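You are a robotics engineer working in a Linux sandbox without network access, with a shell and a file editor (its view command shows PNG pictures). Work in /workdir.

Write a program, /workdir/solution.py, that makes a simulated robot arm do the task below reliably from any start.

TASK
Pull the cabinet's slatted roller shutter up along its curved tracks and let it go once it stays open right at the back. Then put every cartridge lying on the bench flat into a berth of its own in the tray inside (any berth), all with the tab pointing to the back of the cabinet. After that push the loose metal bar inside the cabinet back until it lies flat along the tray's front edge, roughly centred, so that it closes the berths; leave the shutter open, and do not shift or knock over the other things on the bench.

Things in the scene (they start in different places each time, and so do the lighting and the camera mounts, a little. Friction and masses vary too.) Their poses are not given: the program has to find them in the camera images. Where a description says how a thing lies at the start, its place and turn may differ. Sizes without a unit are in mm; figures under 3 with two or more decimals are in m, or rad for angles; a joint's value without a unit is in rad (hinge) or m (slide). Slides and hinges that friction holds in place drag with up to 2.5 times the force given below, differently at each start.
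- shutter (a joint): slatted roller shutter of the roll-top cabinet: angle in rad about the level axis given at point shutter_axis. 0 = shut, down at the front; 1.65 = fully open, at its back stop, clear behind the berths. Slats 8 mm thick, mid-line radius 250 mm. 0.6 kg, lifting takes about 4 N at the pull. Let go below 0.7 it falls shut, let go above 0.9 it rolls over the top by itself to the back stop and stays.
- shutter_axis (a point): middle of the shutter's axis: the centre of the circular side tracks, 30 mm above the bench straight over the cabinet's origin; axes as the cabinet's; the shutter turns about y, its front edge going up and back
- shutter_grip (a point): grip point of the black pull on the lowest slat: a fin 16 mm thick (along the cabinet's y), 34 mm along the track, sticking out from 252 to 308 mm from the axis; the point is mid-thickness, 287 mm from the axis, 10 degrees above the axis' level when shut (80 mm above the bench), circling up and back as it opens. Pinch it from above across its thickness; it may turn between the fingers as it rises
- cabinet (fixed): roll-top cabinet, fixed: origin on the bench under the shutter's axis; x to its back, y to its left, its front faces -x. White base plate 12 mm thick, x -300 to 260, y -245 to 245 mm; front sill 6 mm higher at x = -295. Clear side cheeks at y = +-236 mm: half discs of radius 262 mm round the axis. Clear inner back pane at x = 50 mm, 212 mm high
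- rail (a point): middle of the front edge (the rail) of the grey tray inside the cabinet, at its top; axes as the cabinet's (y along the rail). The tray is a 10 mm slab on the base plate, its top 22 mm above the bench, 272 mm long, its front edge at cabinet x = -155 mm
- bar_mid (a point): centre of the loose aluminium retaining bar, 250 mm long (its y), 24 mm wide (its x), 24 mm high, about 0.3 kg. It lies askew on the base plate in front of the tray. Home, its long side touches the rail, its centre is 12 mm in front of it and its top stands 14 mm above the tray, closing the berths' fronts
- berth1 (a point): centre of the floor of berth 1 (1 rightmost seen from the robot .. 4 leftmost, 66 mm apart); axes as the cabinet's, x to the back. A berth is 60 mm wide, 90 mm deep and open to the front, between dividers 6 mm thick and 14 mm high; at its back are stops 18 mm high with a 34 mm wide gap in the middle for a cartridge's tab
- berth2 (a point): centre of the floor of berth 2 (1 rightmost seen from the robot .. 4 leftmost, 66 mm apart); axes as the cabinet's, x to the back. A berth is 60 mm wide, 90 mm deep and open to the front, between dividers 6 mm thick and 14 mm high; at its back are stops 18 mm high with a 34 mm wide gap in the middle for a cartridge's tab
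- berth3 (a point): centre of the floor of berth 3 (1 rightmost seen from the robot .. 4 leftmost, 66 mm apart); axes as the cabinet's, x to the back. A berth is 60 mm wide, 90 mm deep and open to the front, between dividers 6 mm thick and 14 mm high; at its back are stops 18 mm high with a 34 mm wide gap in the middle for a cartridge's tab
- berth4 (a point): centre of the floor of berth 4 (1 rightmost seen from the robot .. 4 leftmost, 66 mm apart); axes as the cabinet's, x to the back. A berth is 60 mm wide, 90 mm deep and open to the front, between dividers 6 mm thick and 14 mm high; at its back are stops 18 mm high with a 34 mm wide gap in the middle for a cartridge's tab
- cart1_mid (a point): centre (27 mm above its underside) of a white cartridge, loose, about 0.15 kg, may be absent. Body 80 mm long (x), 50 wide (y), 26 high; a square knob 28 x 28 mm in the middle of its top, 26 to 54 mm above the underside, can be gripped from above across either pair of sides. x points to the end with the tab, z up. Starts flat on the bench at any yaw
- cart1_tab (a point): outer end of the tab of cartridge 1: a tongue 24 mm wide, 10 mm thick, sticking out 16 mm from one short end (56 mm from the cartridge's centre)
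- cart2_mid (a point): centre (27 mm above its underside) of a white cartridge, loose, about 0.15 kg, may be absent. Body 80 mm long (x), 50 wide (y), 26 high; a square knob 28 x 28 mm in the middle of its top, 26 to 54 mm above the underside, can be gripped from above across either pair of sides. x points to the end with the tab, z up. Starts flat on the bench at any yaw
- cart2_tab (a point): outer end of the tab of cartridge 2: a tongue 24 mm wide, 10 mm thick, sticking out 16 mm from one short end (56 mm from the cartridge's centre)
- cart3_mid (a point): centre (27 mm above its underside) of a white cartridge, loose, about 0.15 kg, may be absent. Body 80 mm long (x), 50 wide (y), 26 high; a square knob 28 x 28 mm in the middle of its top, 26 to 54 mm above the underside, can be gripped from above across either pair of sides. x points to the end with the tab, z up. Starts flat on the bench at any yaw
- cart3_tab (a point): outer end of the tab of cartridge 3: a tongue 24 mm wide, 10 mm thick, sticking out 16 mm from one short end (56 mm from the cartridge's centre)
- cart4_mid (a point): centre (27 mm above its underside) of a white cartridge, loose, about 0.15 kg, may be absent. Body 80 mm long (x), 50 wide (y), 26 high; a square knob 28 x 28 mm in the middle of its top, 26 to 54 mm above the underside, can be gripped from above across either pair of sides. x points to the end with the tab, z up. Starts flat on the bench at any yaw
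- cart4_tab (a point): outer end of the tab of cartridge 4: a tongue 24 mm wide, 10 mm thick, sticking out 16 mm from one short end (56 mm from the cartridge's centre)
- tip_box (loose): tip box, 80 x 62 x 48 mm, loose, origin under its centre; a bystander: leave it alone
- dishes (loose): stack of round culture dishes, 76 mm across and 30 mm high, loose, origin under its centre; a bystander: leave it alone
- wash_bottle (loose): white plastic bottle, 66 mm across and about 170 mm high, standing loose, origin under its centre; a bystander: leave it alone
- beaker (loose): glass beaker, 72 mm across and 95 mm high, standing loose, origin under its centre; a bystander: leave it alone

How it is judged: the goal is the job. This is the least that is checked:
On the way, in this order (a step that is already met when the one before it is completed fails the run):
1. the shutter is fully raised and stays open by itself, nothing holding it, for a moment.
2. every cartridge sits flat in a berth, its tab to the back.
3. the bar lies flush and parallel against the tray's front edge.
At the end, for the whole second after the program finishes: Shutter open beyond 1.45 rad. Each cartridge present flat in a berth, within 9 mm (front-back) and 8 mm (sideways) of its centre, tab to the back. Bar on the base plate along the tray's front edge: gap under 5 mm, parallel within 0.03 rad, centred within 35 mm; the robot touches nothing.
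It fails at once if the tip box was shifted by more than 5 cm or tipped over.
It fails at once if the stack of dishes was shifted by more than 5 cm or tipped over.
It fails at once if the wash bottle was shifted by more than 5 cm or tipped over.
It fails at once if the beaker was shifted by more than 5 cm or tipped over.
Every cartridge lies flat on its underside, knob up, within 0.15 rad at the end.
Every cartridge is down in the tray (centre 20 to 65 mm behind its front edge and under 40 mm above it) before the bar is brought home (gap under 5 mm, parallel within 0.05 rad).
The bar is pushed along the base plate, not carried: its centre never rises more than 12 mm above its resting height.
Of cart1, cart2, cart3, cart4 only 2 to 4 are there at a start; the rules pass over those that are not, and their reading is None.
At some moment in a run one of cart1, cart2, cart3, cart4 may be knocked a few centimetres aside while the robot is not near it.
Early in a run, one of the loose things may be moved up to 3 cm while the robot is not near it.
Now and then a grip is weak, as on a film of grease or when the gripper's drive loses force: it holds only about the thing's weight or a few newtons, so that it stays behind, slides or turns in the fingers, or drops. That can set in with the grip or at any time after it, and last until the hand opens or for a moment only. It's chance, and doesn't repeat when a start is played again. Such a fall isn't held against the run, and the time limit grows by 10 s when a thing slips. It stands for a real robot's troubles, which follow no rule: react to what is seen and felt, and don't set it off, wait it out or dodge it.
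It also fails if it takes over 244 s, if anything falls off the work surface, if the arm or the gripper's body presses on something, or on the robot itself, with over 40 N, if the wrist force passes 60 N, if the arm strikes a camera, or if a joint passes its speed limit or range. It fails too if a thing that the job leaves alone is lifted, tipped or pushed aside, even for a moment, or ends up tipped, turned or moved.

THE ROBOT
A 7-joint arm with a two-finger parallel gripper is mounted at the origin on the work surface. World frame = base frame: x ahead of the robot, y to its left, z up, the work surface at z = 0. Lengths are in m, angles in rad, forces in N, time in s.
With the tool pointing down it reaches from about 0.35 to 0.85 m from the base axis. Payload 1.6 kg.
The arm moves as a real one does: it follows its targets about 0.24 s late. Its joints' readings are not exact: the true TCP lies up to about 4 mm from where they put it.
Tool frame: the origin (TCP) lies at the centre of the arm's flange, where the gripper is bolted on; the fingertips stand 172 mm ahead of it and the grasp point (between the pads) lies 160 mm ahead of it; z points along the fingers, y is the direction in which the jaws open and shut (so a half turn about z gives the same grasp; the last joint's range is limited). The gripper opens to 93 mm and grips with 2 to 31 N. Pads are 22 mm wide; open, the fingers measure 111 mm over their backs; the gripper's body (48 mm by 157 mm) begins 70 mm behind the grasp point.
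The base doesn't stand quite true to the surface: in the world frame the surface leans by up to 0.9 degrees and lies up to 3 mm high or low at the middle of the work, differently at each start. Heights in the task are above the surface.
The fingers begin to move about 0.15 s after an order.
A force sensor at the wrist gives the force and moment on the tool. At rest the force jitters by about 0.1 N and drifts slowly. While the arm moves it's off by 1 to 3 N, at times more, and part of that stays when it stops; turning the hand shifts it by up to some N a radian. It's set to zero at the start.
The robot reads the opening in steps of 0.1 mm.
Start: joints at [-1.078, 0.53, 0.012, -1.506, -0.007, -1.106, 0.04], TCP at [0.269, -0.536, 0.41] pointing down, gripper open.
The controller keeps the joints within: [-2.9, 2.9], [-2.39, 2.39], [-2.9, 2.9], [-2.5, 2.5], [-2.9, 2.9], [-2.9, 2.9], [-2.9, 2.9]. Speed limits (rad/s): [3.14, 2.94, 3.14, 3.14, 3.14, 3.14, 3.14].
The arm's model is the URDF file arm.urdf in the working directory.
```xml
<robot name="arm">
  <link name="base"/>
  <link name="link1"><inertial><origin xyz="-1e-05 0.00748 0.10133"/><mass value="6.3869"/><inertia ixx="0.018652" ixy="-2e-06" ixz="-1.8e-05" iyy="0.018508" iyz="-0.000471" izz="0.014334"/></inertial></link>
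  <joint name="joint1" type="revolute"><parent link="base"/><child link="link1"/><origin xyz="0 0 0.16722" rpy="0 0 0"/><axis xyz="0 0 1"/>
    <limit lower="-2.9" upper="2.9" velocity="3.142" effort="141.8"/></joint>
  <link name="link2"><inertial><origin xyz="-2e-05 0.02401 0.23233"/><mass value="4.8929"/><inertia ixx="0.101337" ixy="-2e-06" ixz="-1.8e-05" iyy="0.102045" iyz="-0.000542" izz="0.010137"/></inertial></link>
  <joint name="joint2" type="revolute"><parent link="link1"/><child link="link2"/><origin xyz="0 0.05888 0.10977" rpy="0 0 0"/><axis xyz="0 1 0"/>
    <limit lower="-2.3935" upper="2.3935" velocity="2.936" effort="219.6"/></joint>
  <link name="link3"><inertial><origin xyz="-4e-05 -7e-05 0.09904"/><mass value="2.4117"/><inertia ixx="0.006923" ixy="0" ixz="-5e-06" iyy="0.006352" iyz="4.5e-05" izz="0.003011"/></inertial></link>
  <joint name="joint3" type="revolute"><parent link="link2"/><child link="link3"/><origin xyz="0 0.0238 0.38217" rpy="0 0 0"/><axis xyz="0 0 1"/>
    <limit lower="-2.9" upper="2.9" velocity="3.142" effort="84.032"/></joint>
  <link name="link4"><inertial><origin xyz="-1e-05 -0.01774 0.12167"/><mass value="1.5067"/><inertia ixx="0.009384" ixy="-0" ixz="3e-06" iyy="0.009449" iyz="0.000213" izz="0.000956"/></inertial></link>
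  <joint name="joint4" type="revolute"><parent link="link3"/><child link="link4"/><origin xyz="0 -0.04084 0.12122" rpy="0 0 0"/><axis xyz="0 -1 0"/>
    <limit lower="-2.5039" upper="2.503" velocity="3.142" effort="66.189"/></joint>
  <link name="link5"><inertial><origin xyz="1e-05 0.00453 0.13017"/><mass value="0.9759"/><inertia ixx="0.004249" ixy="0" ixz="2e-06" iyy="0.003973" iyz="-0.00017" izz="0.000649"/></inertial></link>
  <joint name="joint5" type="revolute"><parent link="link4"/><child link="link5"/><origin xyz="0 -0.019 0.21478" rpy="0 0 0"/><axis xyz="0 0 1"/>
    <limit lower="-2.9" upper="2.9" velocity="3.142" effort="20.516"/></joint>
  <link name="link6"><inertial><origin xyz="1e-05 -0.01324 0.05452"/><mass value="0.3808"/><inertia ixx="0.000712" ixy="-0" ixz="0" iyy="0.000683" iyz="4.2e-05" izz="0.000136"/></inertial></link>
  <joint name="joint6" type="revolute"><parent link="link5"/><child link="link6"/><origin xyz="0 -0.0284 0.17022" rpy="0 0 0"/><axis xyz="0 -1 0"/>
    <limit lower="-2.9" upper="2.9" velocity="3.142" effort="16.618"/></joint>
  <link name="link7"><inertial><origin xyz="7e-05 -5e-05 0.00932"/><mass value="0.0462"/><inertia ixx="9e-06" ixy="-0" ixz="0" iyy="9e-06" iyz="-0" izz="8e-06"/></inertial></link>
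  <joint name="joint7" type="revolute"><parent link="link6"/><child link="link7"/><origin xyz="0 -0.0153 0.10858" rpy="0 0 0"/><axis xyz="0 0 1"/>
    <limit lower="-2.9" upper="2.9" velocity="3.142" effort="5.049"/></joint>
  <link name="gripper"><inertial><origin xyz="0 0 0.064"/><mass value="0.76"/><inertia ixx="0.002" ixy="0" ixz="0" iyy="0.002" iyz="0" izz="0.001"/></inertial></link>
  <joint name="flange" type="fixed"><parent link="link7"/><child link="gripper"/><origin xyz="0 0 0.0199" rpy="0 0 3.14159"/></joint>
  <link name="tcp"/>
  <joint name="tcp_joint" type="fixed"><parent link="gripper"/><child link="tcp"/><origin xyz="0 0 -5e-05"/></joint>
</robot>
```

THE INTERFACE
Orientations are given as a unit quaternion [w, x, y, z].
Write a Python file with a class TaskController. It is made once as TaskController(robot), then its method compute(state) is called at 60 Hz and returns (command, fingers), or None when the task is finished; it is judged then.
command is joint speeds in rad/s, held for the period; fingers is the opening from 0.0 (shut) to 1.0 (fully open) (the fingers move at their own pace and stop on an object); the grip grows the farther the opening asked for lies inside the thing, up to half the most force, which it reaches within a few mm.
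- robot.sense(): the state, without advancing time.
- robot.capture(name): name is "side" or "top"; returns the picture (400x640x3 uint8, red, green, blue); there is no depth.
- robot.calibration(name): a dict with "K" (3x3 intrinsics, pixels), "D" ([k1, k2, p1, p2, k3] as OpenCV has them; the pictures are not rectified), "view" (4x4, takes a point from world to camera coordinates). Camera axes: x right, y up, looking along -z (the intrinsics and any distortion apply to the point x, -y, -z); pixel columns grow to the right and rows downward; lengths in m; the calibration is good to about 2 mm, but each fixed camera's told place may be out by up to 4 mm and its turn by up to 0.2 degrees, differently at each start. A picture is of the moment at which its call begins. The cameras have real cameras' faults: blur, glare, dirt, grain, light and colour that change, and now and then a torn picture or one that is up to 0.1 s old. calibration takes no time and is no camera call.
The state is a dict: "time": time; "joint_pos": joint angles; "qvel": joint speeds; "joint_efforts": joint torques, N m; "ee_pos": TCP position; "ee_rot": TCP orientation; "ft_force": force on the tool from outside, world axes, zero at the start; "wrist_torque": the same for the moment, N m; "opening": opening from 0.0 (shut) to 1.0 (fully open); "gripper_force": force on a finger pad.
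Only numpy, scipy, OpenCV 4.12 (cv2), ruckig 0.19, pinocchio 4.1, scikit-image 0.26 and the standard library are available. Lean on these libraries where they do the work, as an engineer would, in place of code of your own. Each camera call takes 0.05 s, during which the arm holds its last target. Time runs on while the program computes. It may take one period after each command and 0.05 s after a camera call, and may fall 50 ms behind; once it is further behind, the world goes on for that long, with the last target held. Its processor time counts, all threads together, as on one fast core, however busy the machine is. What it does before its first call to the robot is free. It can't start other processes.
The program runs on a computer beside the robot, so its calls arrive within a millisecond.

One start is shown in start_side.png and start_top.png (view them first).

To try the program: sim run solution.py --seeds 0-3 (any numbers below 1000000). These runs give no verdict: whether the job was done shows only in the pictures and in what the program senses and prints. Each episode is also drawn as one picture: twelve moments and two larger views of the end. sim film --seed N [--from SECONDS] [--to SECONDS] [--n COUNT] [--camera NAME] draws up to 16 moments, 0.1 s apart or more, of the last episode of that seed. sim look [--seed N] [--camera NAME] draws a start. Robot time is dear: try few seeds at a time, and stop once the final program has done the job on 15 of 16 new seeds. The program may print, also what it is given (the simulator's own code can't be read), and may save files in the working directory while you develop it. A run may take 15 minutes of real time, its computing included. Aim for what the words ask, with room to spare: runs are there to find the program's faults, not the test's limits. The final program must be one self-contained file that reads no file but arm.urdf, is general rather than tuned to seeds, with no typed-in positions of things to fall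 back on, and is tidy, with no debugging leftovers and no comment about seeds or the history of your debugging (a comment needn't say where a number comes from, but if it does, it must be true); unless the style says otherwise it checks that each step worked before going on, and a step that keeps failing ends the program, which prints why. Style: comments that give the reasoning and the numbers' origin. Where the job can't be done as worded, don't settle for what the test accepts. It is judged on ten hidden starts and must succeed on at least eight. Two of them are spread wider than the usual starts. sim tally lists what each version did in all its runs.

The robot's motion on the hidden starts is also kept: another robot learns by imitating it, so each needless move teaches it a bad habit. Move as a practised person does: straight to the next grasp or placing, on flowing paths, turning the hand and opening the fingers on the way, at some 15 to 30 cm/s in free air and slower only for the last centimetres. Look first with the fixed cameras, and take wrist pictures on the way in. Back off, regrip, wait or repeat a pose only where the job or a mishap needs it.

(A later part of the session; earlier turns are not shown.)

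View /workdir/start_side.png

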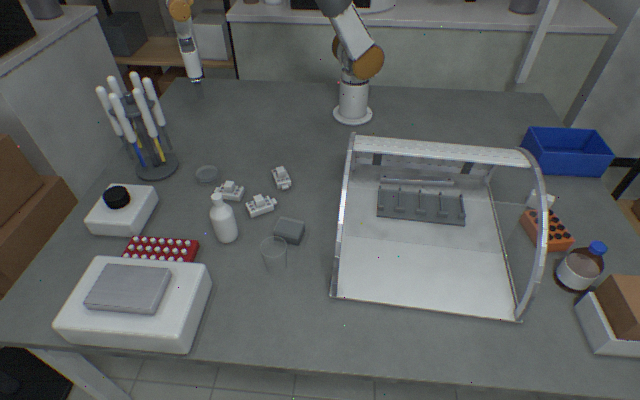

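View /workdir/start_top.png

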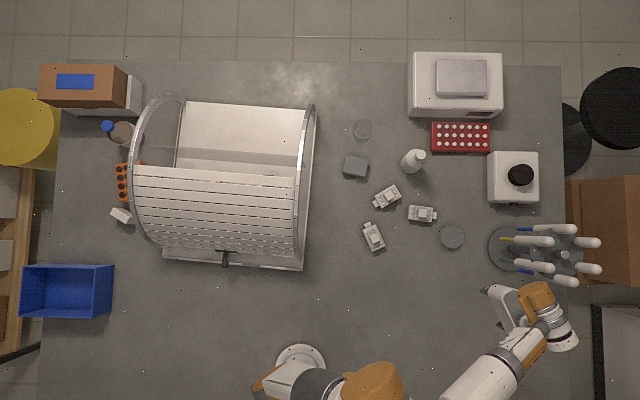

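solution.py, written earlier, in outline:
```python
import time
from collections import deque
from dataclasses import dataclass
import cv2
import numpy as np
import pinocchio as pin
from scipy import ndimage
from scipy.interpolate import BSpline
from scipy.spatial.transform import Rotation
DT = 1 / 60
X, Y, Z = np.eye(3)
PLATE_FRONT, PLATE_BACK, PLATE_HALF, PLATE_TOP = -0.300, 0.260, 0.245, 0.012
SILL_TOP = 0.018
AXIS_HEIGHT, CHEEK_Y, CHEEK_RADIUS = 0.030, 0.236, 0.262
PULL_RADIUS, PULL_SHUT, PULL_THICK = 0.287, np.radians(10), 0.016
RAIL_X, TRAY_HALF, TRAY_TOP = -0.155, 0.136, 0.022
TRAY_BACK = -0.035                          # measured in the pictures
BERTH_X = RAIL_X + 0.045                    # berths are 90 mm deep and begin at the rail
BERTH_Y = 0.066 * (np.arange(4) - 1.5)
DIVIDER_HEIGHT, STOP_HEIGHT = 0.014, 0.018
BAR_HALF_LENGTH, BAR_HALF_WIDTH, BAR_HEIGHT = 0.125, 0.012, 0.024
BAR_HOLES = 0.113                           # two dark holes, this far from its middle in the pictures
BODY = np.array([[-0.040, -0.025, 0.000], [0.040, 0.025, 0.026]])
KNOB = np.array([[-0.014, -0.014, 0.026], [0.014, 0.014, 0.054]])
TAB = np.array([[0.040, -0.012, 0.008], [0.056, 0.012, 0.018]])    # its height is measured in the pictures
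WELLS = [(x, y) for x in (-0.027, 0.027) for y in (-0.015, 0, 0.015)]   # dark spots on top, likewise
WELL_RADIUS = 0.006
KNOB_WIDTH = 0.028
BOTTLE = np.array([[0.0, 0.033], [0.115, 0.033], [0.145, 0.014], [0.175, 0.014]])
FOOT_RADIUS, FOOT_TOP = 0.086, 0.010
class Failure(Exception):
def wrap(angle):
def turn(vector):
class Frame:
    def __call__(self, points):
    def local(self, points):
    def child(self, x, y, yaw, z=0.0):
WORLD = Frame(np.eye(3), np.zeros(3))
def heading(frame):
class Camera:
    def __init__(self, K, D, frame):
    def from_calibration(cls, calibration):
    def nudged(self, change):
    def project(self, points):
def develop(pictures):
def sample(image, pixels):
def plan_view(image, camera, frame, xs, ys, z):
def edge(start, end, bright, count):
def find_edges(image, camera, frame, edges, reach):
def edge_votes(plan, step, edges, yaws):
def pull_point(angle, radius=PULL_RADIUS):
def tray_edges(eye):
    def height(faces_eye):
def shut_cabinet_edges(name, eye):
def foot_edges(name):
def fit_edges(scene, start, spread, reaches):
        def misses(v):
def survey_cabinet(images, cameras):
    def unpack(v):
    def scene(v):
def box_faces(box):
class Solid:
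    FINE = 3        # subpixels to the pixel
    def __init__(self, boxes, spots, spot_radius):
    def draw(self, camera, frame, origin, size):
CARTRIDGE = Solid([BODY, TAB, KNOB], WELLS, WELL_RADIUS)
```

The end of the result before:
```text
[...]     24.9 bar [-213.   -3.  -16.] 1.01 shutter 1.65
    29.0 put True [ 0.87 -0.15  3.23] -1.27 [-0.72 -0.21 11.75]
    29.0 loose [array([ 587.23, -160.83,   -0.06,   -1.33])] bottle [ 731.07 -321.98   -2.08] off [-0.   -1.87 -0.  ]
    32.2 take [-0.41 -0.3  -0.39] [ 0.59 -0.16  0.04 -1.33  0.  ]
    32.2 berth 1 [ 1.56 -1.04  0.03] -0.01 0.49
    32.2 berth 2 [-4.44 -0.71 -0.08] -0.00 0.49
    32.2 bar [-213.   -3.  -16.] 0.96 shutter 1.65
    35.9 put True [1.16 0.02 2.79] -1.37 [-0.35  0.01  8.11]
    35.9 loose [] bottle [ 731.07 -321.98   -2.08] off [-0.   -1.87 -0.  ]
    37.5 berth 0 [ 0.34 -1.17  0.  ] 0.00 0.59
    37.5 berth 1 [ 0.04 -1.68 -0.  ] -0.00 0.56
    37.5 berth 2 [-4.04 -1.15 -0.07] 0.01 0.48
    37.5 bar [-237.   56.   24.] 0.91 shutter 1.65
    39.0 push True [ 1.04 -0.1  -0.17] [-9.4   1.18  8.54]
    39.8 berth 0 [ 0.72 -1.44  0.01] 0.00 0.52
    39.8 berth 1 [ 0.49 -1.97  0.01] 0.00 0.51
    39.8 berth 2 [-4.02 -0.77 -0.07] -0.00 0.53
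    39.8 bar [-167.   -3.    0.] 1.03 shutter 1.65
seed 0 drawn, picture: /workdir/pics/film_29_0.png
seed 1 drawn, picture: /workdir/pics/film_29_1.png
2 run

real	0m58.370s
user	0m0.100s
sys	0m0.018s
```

View /workdir/pics/film_29_1.png

```bash
cd /workdir; cat > tr.py <<'E'
import sys,pickle,numpy as np
from solution import *
np.set_printoptions(precision=1,suppress=True,linewidth=200)
d=pickle.load(open('data/run%s.pkl'%sys.argv[1],'rb'));F=Frame(*d['cab']);k=Kinematics()
for st,t,j in d['log'][::int(sys.argv[4]) if len(sys.argv)>4 else 2]:
    if float(sys.argv[2])<st['time']<float(sys.argv[3]):
        print('%.2f'%st['time'],F.local(t[:3])*1e3,F.local(k.hand(st['joint_pos'])[:3])*1e3,st['ft_force'],st['wrist_torque']*100,'%.0f %.1f %.1f'%(j*1e3,st['opening']*93,st['gripper_force']))
E
python3 tr.py 0 13.3 14.9; echo; python3 tr.py 1 17.7 18.7; echo;python3 tr.py 1 38.5 39.6 3
```

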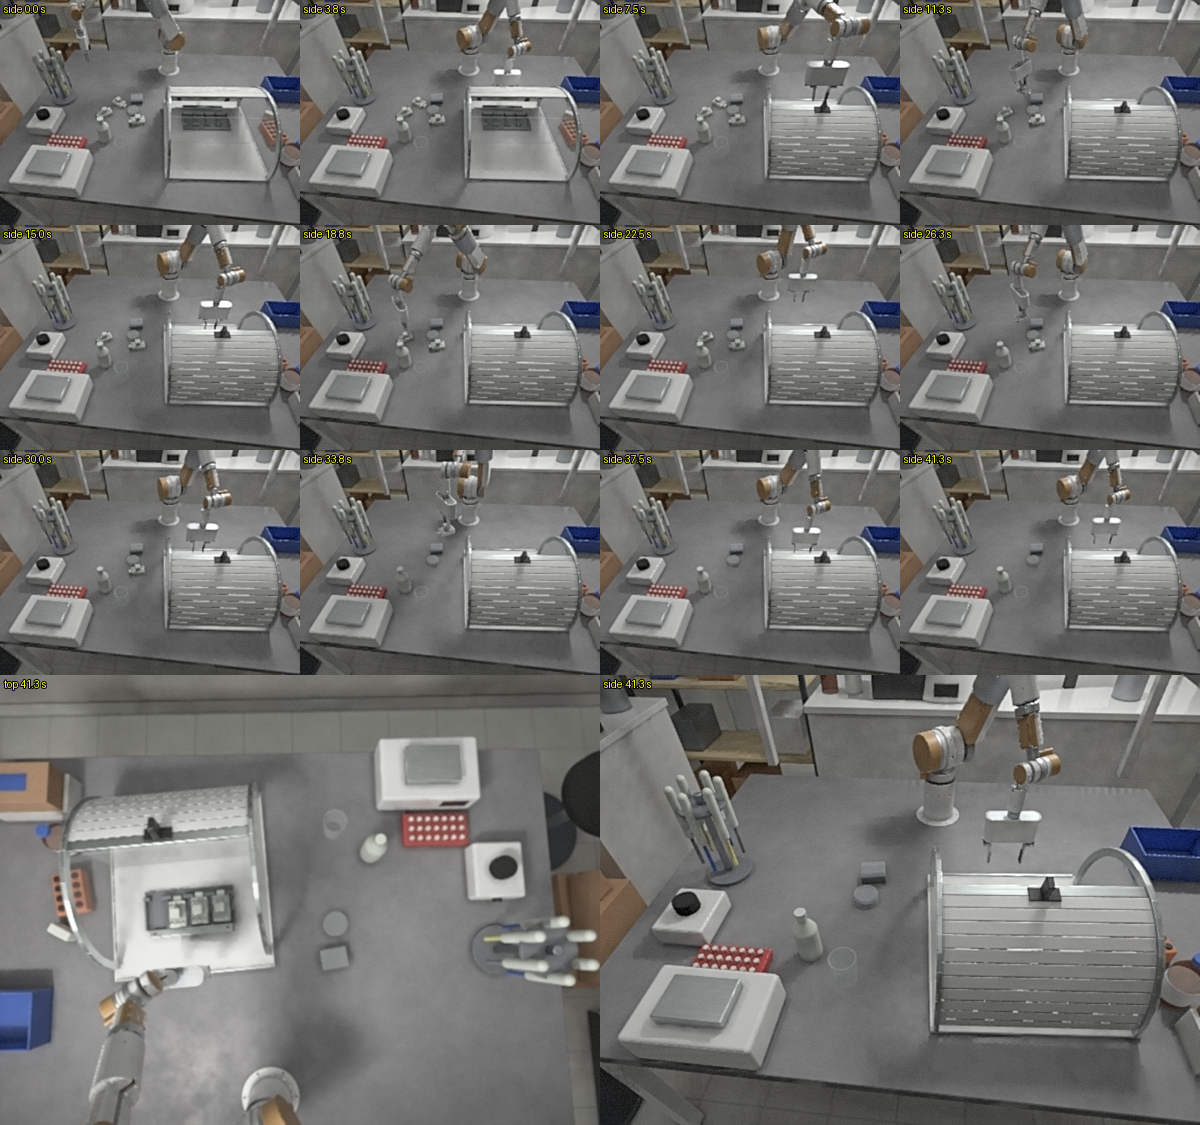

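```text
13.32 [-111.1   97.9   80.5] [-119.    88.1  120.8] [ 0.1 -0.1 -1.4] [ 5.4 -2.5  0.3] 0 27.9 15.5
13.35 [-111.1   97.9   77. ] [-116.9   90.4  115.6] [ 0.9  0.3 -1.2] [ 4.7 -3.3 -0.2] 0 27.9 15.5
13.38 [-111.1   97.9   74.5] [-115.3   92.1  110.3] [ 0.1  0.2 -2.1] [ 3.8 -3.1 -0.2] 0 27.9 15.5
13.42 [-111.    97.9   73. ] [-114.2   93.4  104.9] [ 0.2  0.9 -1.4] [ 3.7 -1.4  1. ] 0 27.9 15.5
13.45 [-111.    97.9   72. ] [-113.4   94.3   99.5] [-0.5  1.  -0.6] [ 2.1 -0.8  0.8] 0 27.9 15.5
13.48 [-111.    97.9   71.1] [-113.    94.9   94.4] [-1.6  0.6 -2.1] [0.9 2.7 0.9] 0 27.9 15.5
13.52 [-111.    97.9   70.1] [-112.5   95.4   89.9] [-1.2  1.  -2. ] [1.5 1.6 0.6] 0 27.9 15.5
13.55 [-111.    97.9   69.1] [-112.1   95.9   86. ] [-0.8  0.5 -2.2] [0.1 1.1 0.5] 0 27.9 15.5
13.58 [-111.    97.9   68.1] [-111.7   96.3   82.7] [-0.5 -0.1 -2.2] [-0.4  0.1  0.7] 0 27.9 15.5
13.62 [-111.    97.9   67.2] [-111.3   96.7   80.1] [-0.9  0.3 -2.8] [0.1 0.7 0.9] 0 27.9 15.5
13.65 [-111.    97.8   66.2] [-111.    97.    77.9] [-1.  -0.1 -2.3] [-1.   1.4  0.2] 0 27.9 15.5
13.68 [-111.    97.8   65.2] [-110.8   97.2   76.1] [-0.2  0.1 -1.8] [0.5 1.2 0.4] 0 27.9 15.5
13.72 [-111.    97.8   64.2] [-110.6   97.4   74.6] [-0.8  0.3 -2. ] [ 0.5  0.7 -0.5] 0 27.9 15.5
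13.75 [-111.    97.9   72.8] [-110.7   97.3   73.8] [-7.3 -2.9 26.4] [-21.2 100.7  -5. ] 48 27.9 15.5
13.93 [-111.    97.9   72.8] [-109.3   98.    73.5] [-0.9 -0.  -0.7] [1.8 1.  0.5] 48 31.3 0.0
13.97 [-111.1   97.9   73.2] [-109.2   98.1   73.4] [-1.4 -0.2  0. ] [-0.4  4.   0.8] 48 38.0 0.0
14.00 [-111.1   97.9   74. ] [-109.3   98.1   73.5] [-0.7  0.1  0.5] [-0.4  2.5  0.5] 48 43.0 0.0
14.03 [-111.1   97.9   75.9] [-109.6   98.    73.4] [-1.1  0.1 -0.1] [0.2 3.7 0.9] 48 45.5 0.0
14.07 [-111.1   97.9   78.9] [-109.8   97.9   73.4] [-0.8  0.3  0.2] [0.1 2.1 0.5] 48 46.7 0.0
14.10 [-111.1   97.9   82.9] [-110.    97.8   73.4] [-0.9  0.1  0.4] [-0.1  2.3  0.1] 48 47.4 0.0
14.13 [-111.2   97.9   87.9] [-110.3   97.7   73.4] [-0.6  0.1 -0.3] [-0.3  2.3  0.5] 48 47.7 0.0
14.17 [-111.2   98.    93.9] [-110.7   97.5   73.6] [-0.6  0.3  0.1] [-0.6  1.1  0.1] 48 47.9 0.0
14.20 [-111.3   98.   100.6] [-111.3   97.3   74.2] [-0.6  0.1 -0.5] [0.  2.4 0.4] 48 47.9 0.0
14.23 [-111.6   97.7  106.8] [-111.8   97.1   75.4] [-1.  -0.1 -0.7] [-0.3  3.   0.4] 48 48.0 0.0
14.27 [-112.4   96.7  112.5] [-112.2   97.    77.4] [-1.  -0.8 -1. ] [-0.5  3.2  0.7] 48 48.0 0.0
14.30 [-113.8   94.9  117.9] [-112.3   97.    80.4] [-0.7  0.3 -0.7] [-0.4  2.5  0.4] 48 48.0 0.0
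14.33 [-115.8   92.3  123. ] [-112.2   97.1   84.4] [-0.6 -0.  -0.3] [-1.2  2.8  0.6] 48 48.0 0.0
14.37 [-118.4   88.8  127.8] [-112.    97.2   89.2] [-0.9 -0.1 -0.6] [-0.1  1.5  1.2] 48 48.0 0.0
14.40 [-121.8   84.3  132.5] [-111.8   97.4   94.6] [ 0.2 -1.1 -0.7] [ 0.3 -0.1  0. ] 48 48.0 0.0
14.43 [-126.    78.8  137. ] [-112.    97.3  100.2] [-0.4  0.5 -1.3] [ 1.4 -0.2  0.1] 48 48.0 0.0
14.47 [-131.    72.2  141.1] [-112.4   96.9  105.9] [-0.1  0.3  0.3] [1.9 1.4 0.5] 48 48.0 0.0
14.50 [-136.5   64.8  144.7] [-113.1   96.   111.6] [0.1 1.3 0.7] [ 4.7 -1.5  0.9] 48 48.0 0.0
14.53 [-142.3   57.1  147.7] [-114.4   94.2  117. ] [0.4 1.  0.5] [ 3.8 -1.8  1.1] 48 48.0 0.0
14.57 [-148.1   49.4  150.1] [-116.3   91.5  122.2] [ 0.2 -0.   0.5] [ 4.  -2.2  0.8] 48 48.0 0.0
14.60 [-153.9   41.6  152.1] [-119.    87.8  127. ] [-0.1  1.   0.2] [ 3.8 -1.7 -0.4] 48 48.0 0.0
14.63 [-159.8   33.7  153.8] [-122.4   83.3  131.4] [ 0.1  0.  -0.4] [ 3.8 -1.5  0.6] 48 48.0 0.0
14.67 [-165.7   25.8  155.2] [-126.5   77.9  135.7] [-0.5  0.2  0.4] [ 4.  -0.6  0.3] 48 48.0 0.0
14.70 [-171.7   17.8  156.3] [-130.9   72.   139.6] [-0.2  0.4 -0.5] [1.5 0.5 0.9] 48 48.0 0.0
14.73 [-177.6    9.8  157.2] [-135.6   65.6  143.2] [-0.6 -0.2  0.5] [2.5 0.6 0.7] 48 48.0 0.0
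14.77 [-183.6    1.9  157.9] [-140.6   58.8  146.4] [-0.3  0.9  1.6] [2.8 0.4 0.8] 48 48.0 0.0
14.80 [-189.5   -6.1  158.5] [-145.7   51.7  149.3] [-0.6  0.1  1. ] [1.2 0.4 0.6] 48 48.0 0.0
14.83 [-195.5  -14.1  158.9] [-151.1   44.3  151.8] [-1.5  0.4 -0.7] [0.2 0.5 1.4] 48 48.0 0.0
14.87 [-201.5  -22.1  159.2] [-156.6   36.8  154. ] [-1.1 -0.6 -1.4] [0.5 1.2 0.5] 48 48.0 0.0

17.72 [-163.2 -612.7   45. ] [-163.4 -611.6   62.7] [ 0.9  1.  -0.6] [-0.6 -1.4  0.8] 48 48.0 0.0
17.75 [-163.2 -612.7   45. ] [-163.2 -611.9   58.7] [-0.1  0.4  0.1] [-0.2 -0.8  0.6] 48 48.0 0.0
17.78 [-163.2 -612.7   45. ] [-163.2 -612.    55.4] [ 0.3  0.4 -0.4] [-0.3 -0.5  0.7] 48 48.0 0.0
17.82 [-163.2 -612.7   45. ] [-163.2 -612.1   52.9] [ 0.2  0.2 -1.1] [-0.3 -0.4  0.2] 0 48.0 0.0
17.95 [-163.2 -612.7   45. ] [-162.8 -612.6   48.6] [-0.   0.3 -0.2] [-0.2  0.1  0.1] 0 48.0 0.0
17.98 [-163.2 -612.7   45. ] [-162.7 -612.7   48.3] [-0.1  0.2 -0.2] [-0.4 -0.6 -0. ] 0 46.9 0.0
18.02 [-163.2 -612.7   45. ] [-162.6 -612.8   48.1] [-0.1  0.2  0.1] [-0.  -0.3 -0.1] 0 41.5 0.0
18.05 [-163.2 -612.7   45. ] [-162.5 -612.9   47.8] [0.1 0.3 0.1] [-0.1  0.1 -0.4] 0 33.8 0.0
18.08 [-163.3 -612.7   45.8] [-162.6 -613.    47.7] [0.4 0.7 5.3] [ 1.2 21.3 -1.1] 0 28.0 15.5
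18.12 [-163.3 -612.7   47. ] [-162.6 -613.    47.7] [0.2 1.8 9.2] [20.1 14.   0.5] 0 28.0 15.5
18.15 [-163.3 -612.7   49.5] [-162.6 -613.    47.7] [0.1 2.  9.2] [26.  11.9 -0.3] 0 28.0 15.5
18.18 [-163.4 -612.7   53. ] [-162.6 -613.    47.7] [0.  2.1 9.7] [25.7 12.4  0.1] 0 28.0 15.5
18.22 [-163.5 -612.7   57.4] [-162.6 -613.    47.7] [0.2 2.  9.4] [22.4 13.1  0.7] 0 28.0 15.5
18.25 [-163.6 -612.7   62.9] [-162.6 -613.    47.7] [0.3 0.6 4.4] [ 2.8 10.2  0.1] 0 27.9 15.5
18.28 [-163.7 -612.7   69.3] [-162.7 -612.9   47.8] [ 0.4  0.1 -1.5] [-1.9 -1.4  0.4] 0 27.9 15.5
18.32 [-163.8 -612.7   76.8] [-163.2 -612.6   48.4] [ 0.4  0.  -2. ] [-2.9 -0.8  0.1] 0 27.9 15.5
18.35 [-164.  -612.7   84.7] [-163.9 -612.1   49.4] [ 0.5  0.3 -1.8] [-0.4 -0.4  0.6] 0 27.9 15.5
18.38 [-164.5 -612.    92. ] [-164.5 -611.7   51.3] [ 0.1  0.3 -2.1] [0.1 0.3 0.3] 0 27.9 15.5
18.42 [-165.6 -610.6   98.8] [-165.  -611.4   54.3] [-0.1 -0.1 -2.4] [-0.2  1.6  1. ] 0 27.9 15.5
18.45 [-167.1 -608.3  105.2] [-165.2 -611.4   58.6] [-0.5  0.6 -2.1] [0.8 1.8 0.5] 0 27.9 15.5
18.48 [-169.2 -605.3  111.3] [-165.1 -611.5   63.9] [-0.5  0.3 -1.7] [0.8 0.6 1.2] 0 27.8 15.5
18.52 [-171.8 -601.4  117.1] [-164.9 -611.7   70. ] [-0.   0.4 -1. ] [-0.7 -2.2 -0.1] 0 26.8 15.1
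18.55 [-171.8 -601.4  117.6] [-164.8 -612.    76.8] [-0.3 -0.   0.7] [-1.2 -1.7  0.5] 48 13.4 0.0
18.58 [-171.8 -601.4  119.1] [-164.9 -611.9   83.9] [-0.2  0.  -0.1] [-3.3 -2.6  0.5] 48 6.7 0.0
18.62 [-171.9 -601.4  121.6] [-165.4 -611.4   91. ] [0.4 0.2 0.1] [-2.3 -1.8  0.5] 48 3.3 0.0
18.65 [-171.9 -601.4  125.1] [-166.  -610.4   97.8] [ 0.2  0.1 -0.1] [-0.9 -0.9  0.6] 48 1.6 0.0
18.68 [-172.  -601.4  128.9] [-166.7 -609.1  103.8] [ 0.2 -0.7  1. ] [ 0.4 -0.3  0.2] 48 0.8 0.0

38.52 [-191.3   -4.9   33. ] [-201.4   -4.5   32.9] [-0.1  0.8  1. ] [-0.4 13.   0.8] 93 93.0 0.4
38.57 [-190.    -4.9   33. ] [-198.6   -4.6   32.8] [-0.   0.5  0.8] [ 0.4 13.8  1.7] 93 93.0 0.4
38.62 [-188.8   -4.9   33. ] [-196.5   -4.7   32.8] [-0.3  0.6  1. ] [-0.  14.7  0.7] 93 93.0 0.5
38.67 [-187.5   -4.9   33. ] [-194.8   -4.8   32.8] [-0.8  0.8  1.2] [-0.3 15.5  1.1] 93 93.0 0.5
38.72 [-186.3   -4.9   33. ] [-193.3   -4.9   32.9] [-0.7  0.6  0.6] [-0.4 13.3  0.7] 93 93.0 0.4
38.77 [-185.    -4.9   33. ] [-191.8   -4.9   32.9] [-0.5  0.6  0.1] [-0.8 12.1  0.9] 93 93.0 0.3
38.82 [-183.8   -4.9   33. ] [-190.4   -4.8   32.9] [-0.3  0.2 -0.2] [-1.2 11.5  0.4] 93 93.0 0.3
38.87 [-182.5   -4.9   33. ] [-189.3   -4.9   32.9] [-1.5  0.2 -0.2] [-5.9 32.9  9.7] 93 93.0 0.9
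38.92 [-181.3   -4.9   33. ] [-189.    -5.    32.9] [-8.   2.5  6.7] [ 72.4 140.3  43.4] 93 93.0 4.0
38.97 [-189.5   -5.    32.9] [-188.9   -5.1   32.8] [-10.6   1.4  10.8] [ 75.6 188.1  56.9] 93 93.0 5.4
39.02 [-192.    -5.    32.9] [-188.8   -5.1   32.9] [-13.6   1.5  13.5] [ 84.7 239.3  65.9] 93 93.0 6.8
39.07 [-196.8   -5.    33.4] [-188.8   -5.1   32.8] [-12.2   0.3  14.3] [ 66.2 216.7  59.2] 93 93.0 6.3
39.12 [-203.8   -5.    34.6] [-188.9   -5.1   32.8] [-9.6  0.7 11.3] [ 57.7 169.9  51.5] 93 93.0 4.9
39.17 [-212.7   -5.    37.1] [-189.1   -5.    32.8] [-3.6  0.3  4.1] [15.  63.8 20. ] 93 93.0 1.9
39.22 [-223.3   -4.9   41.4] [-189.9   -5.    32.8] [0.6 1.1 0.2] [ 2.  -6.8  0.2] 93 93.0 0.0
39.27 [-235.5   -4.9   47.6] [-193.6   -5.3   33.1] [ 0.6  0.7 -0. ] [ 0.8 -6.2  0.8] 93 93.0 0.0
39.32 [-248.1   -4.9   55.5] [-199.9   -5.7   34. ] [ 0.1  1.5 -1. ] [-0.2 -4.4  0.5] 93 93.0 0.0
39.37 [-259.7   -4.9   63.9] [-208.    -5.8   36. ] [ 0.3  1.2 -0.4] [ 0.3 -4.3  2. ] 93 93.0 0.0
39.42 [-269.3   -4.9   71.5] [-217.5   -5.8   39.4] [-0.2  1.  -1.1] [ 1.2 -3.2  1.1] 93 93.0 0.0
39.47 [-276.9   -4.9   78. ] [-227.8   -5.7   44.4] [ 0.3  2.2 -1. ] [-0.1 -1.2  0.8] 93 93.0 0.0
39.52 [-282.7   -4.9   83.2] [-238.5   -5.6   50.7] [ 0.1  0.3 -0.2] [ 0.4 -0.3  1.6] 93 93.0 0.0
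39.57 [-286.8   -4.9   87. ] [-248.6   -5.3   57.9] [-0.5  0.1 -0.5] [-0.1  2.4  1.4] 93 93.0 0.0
```

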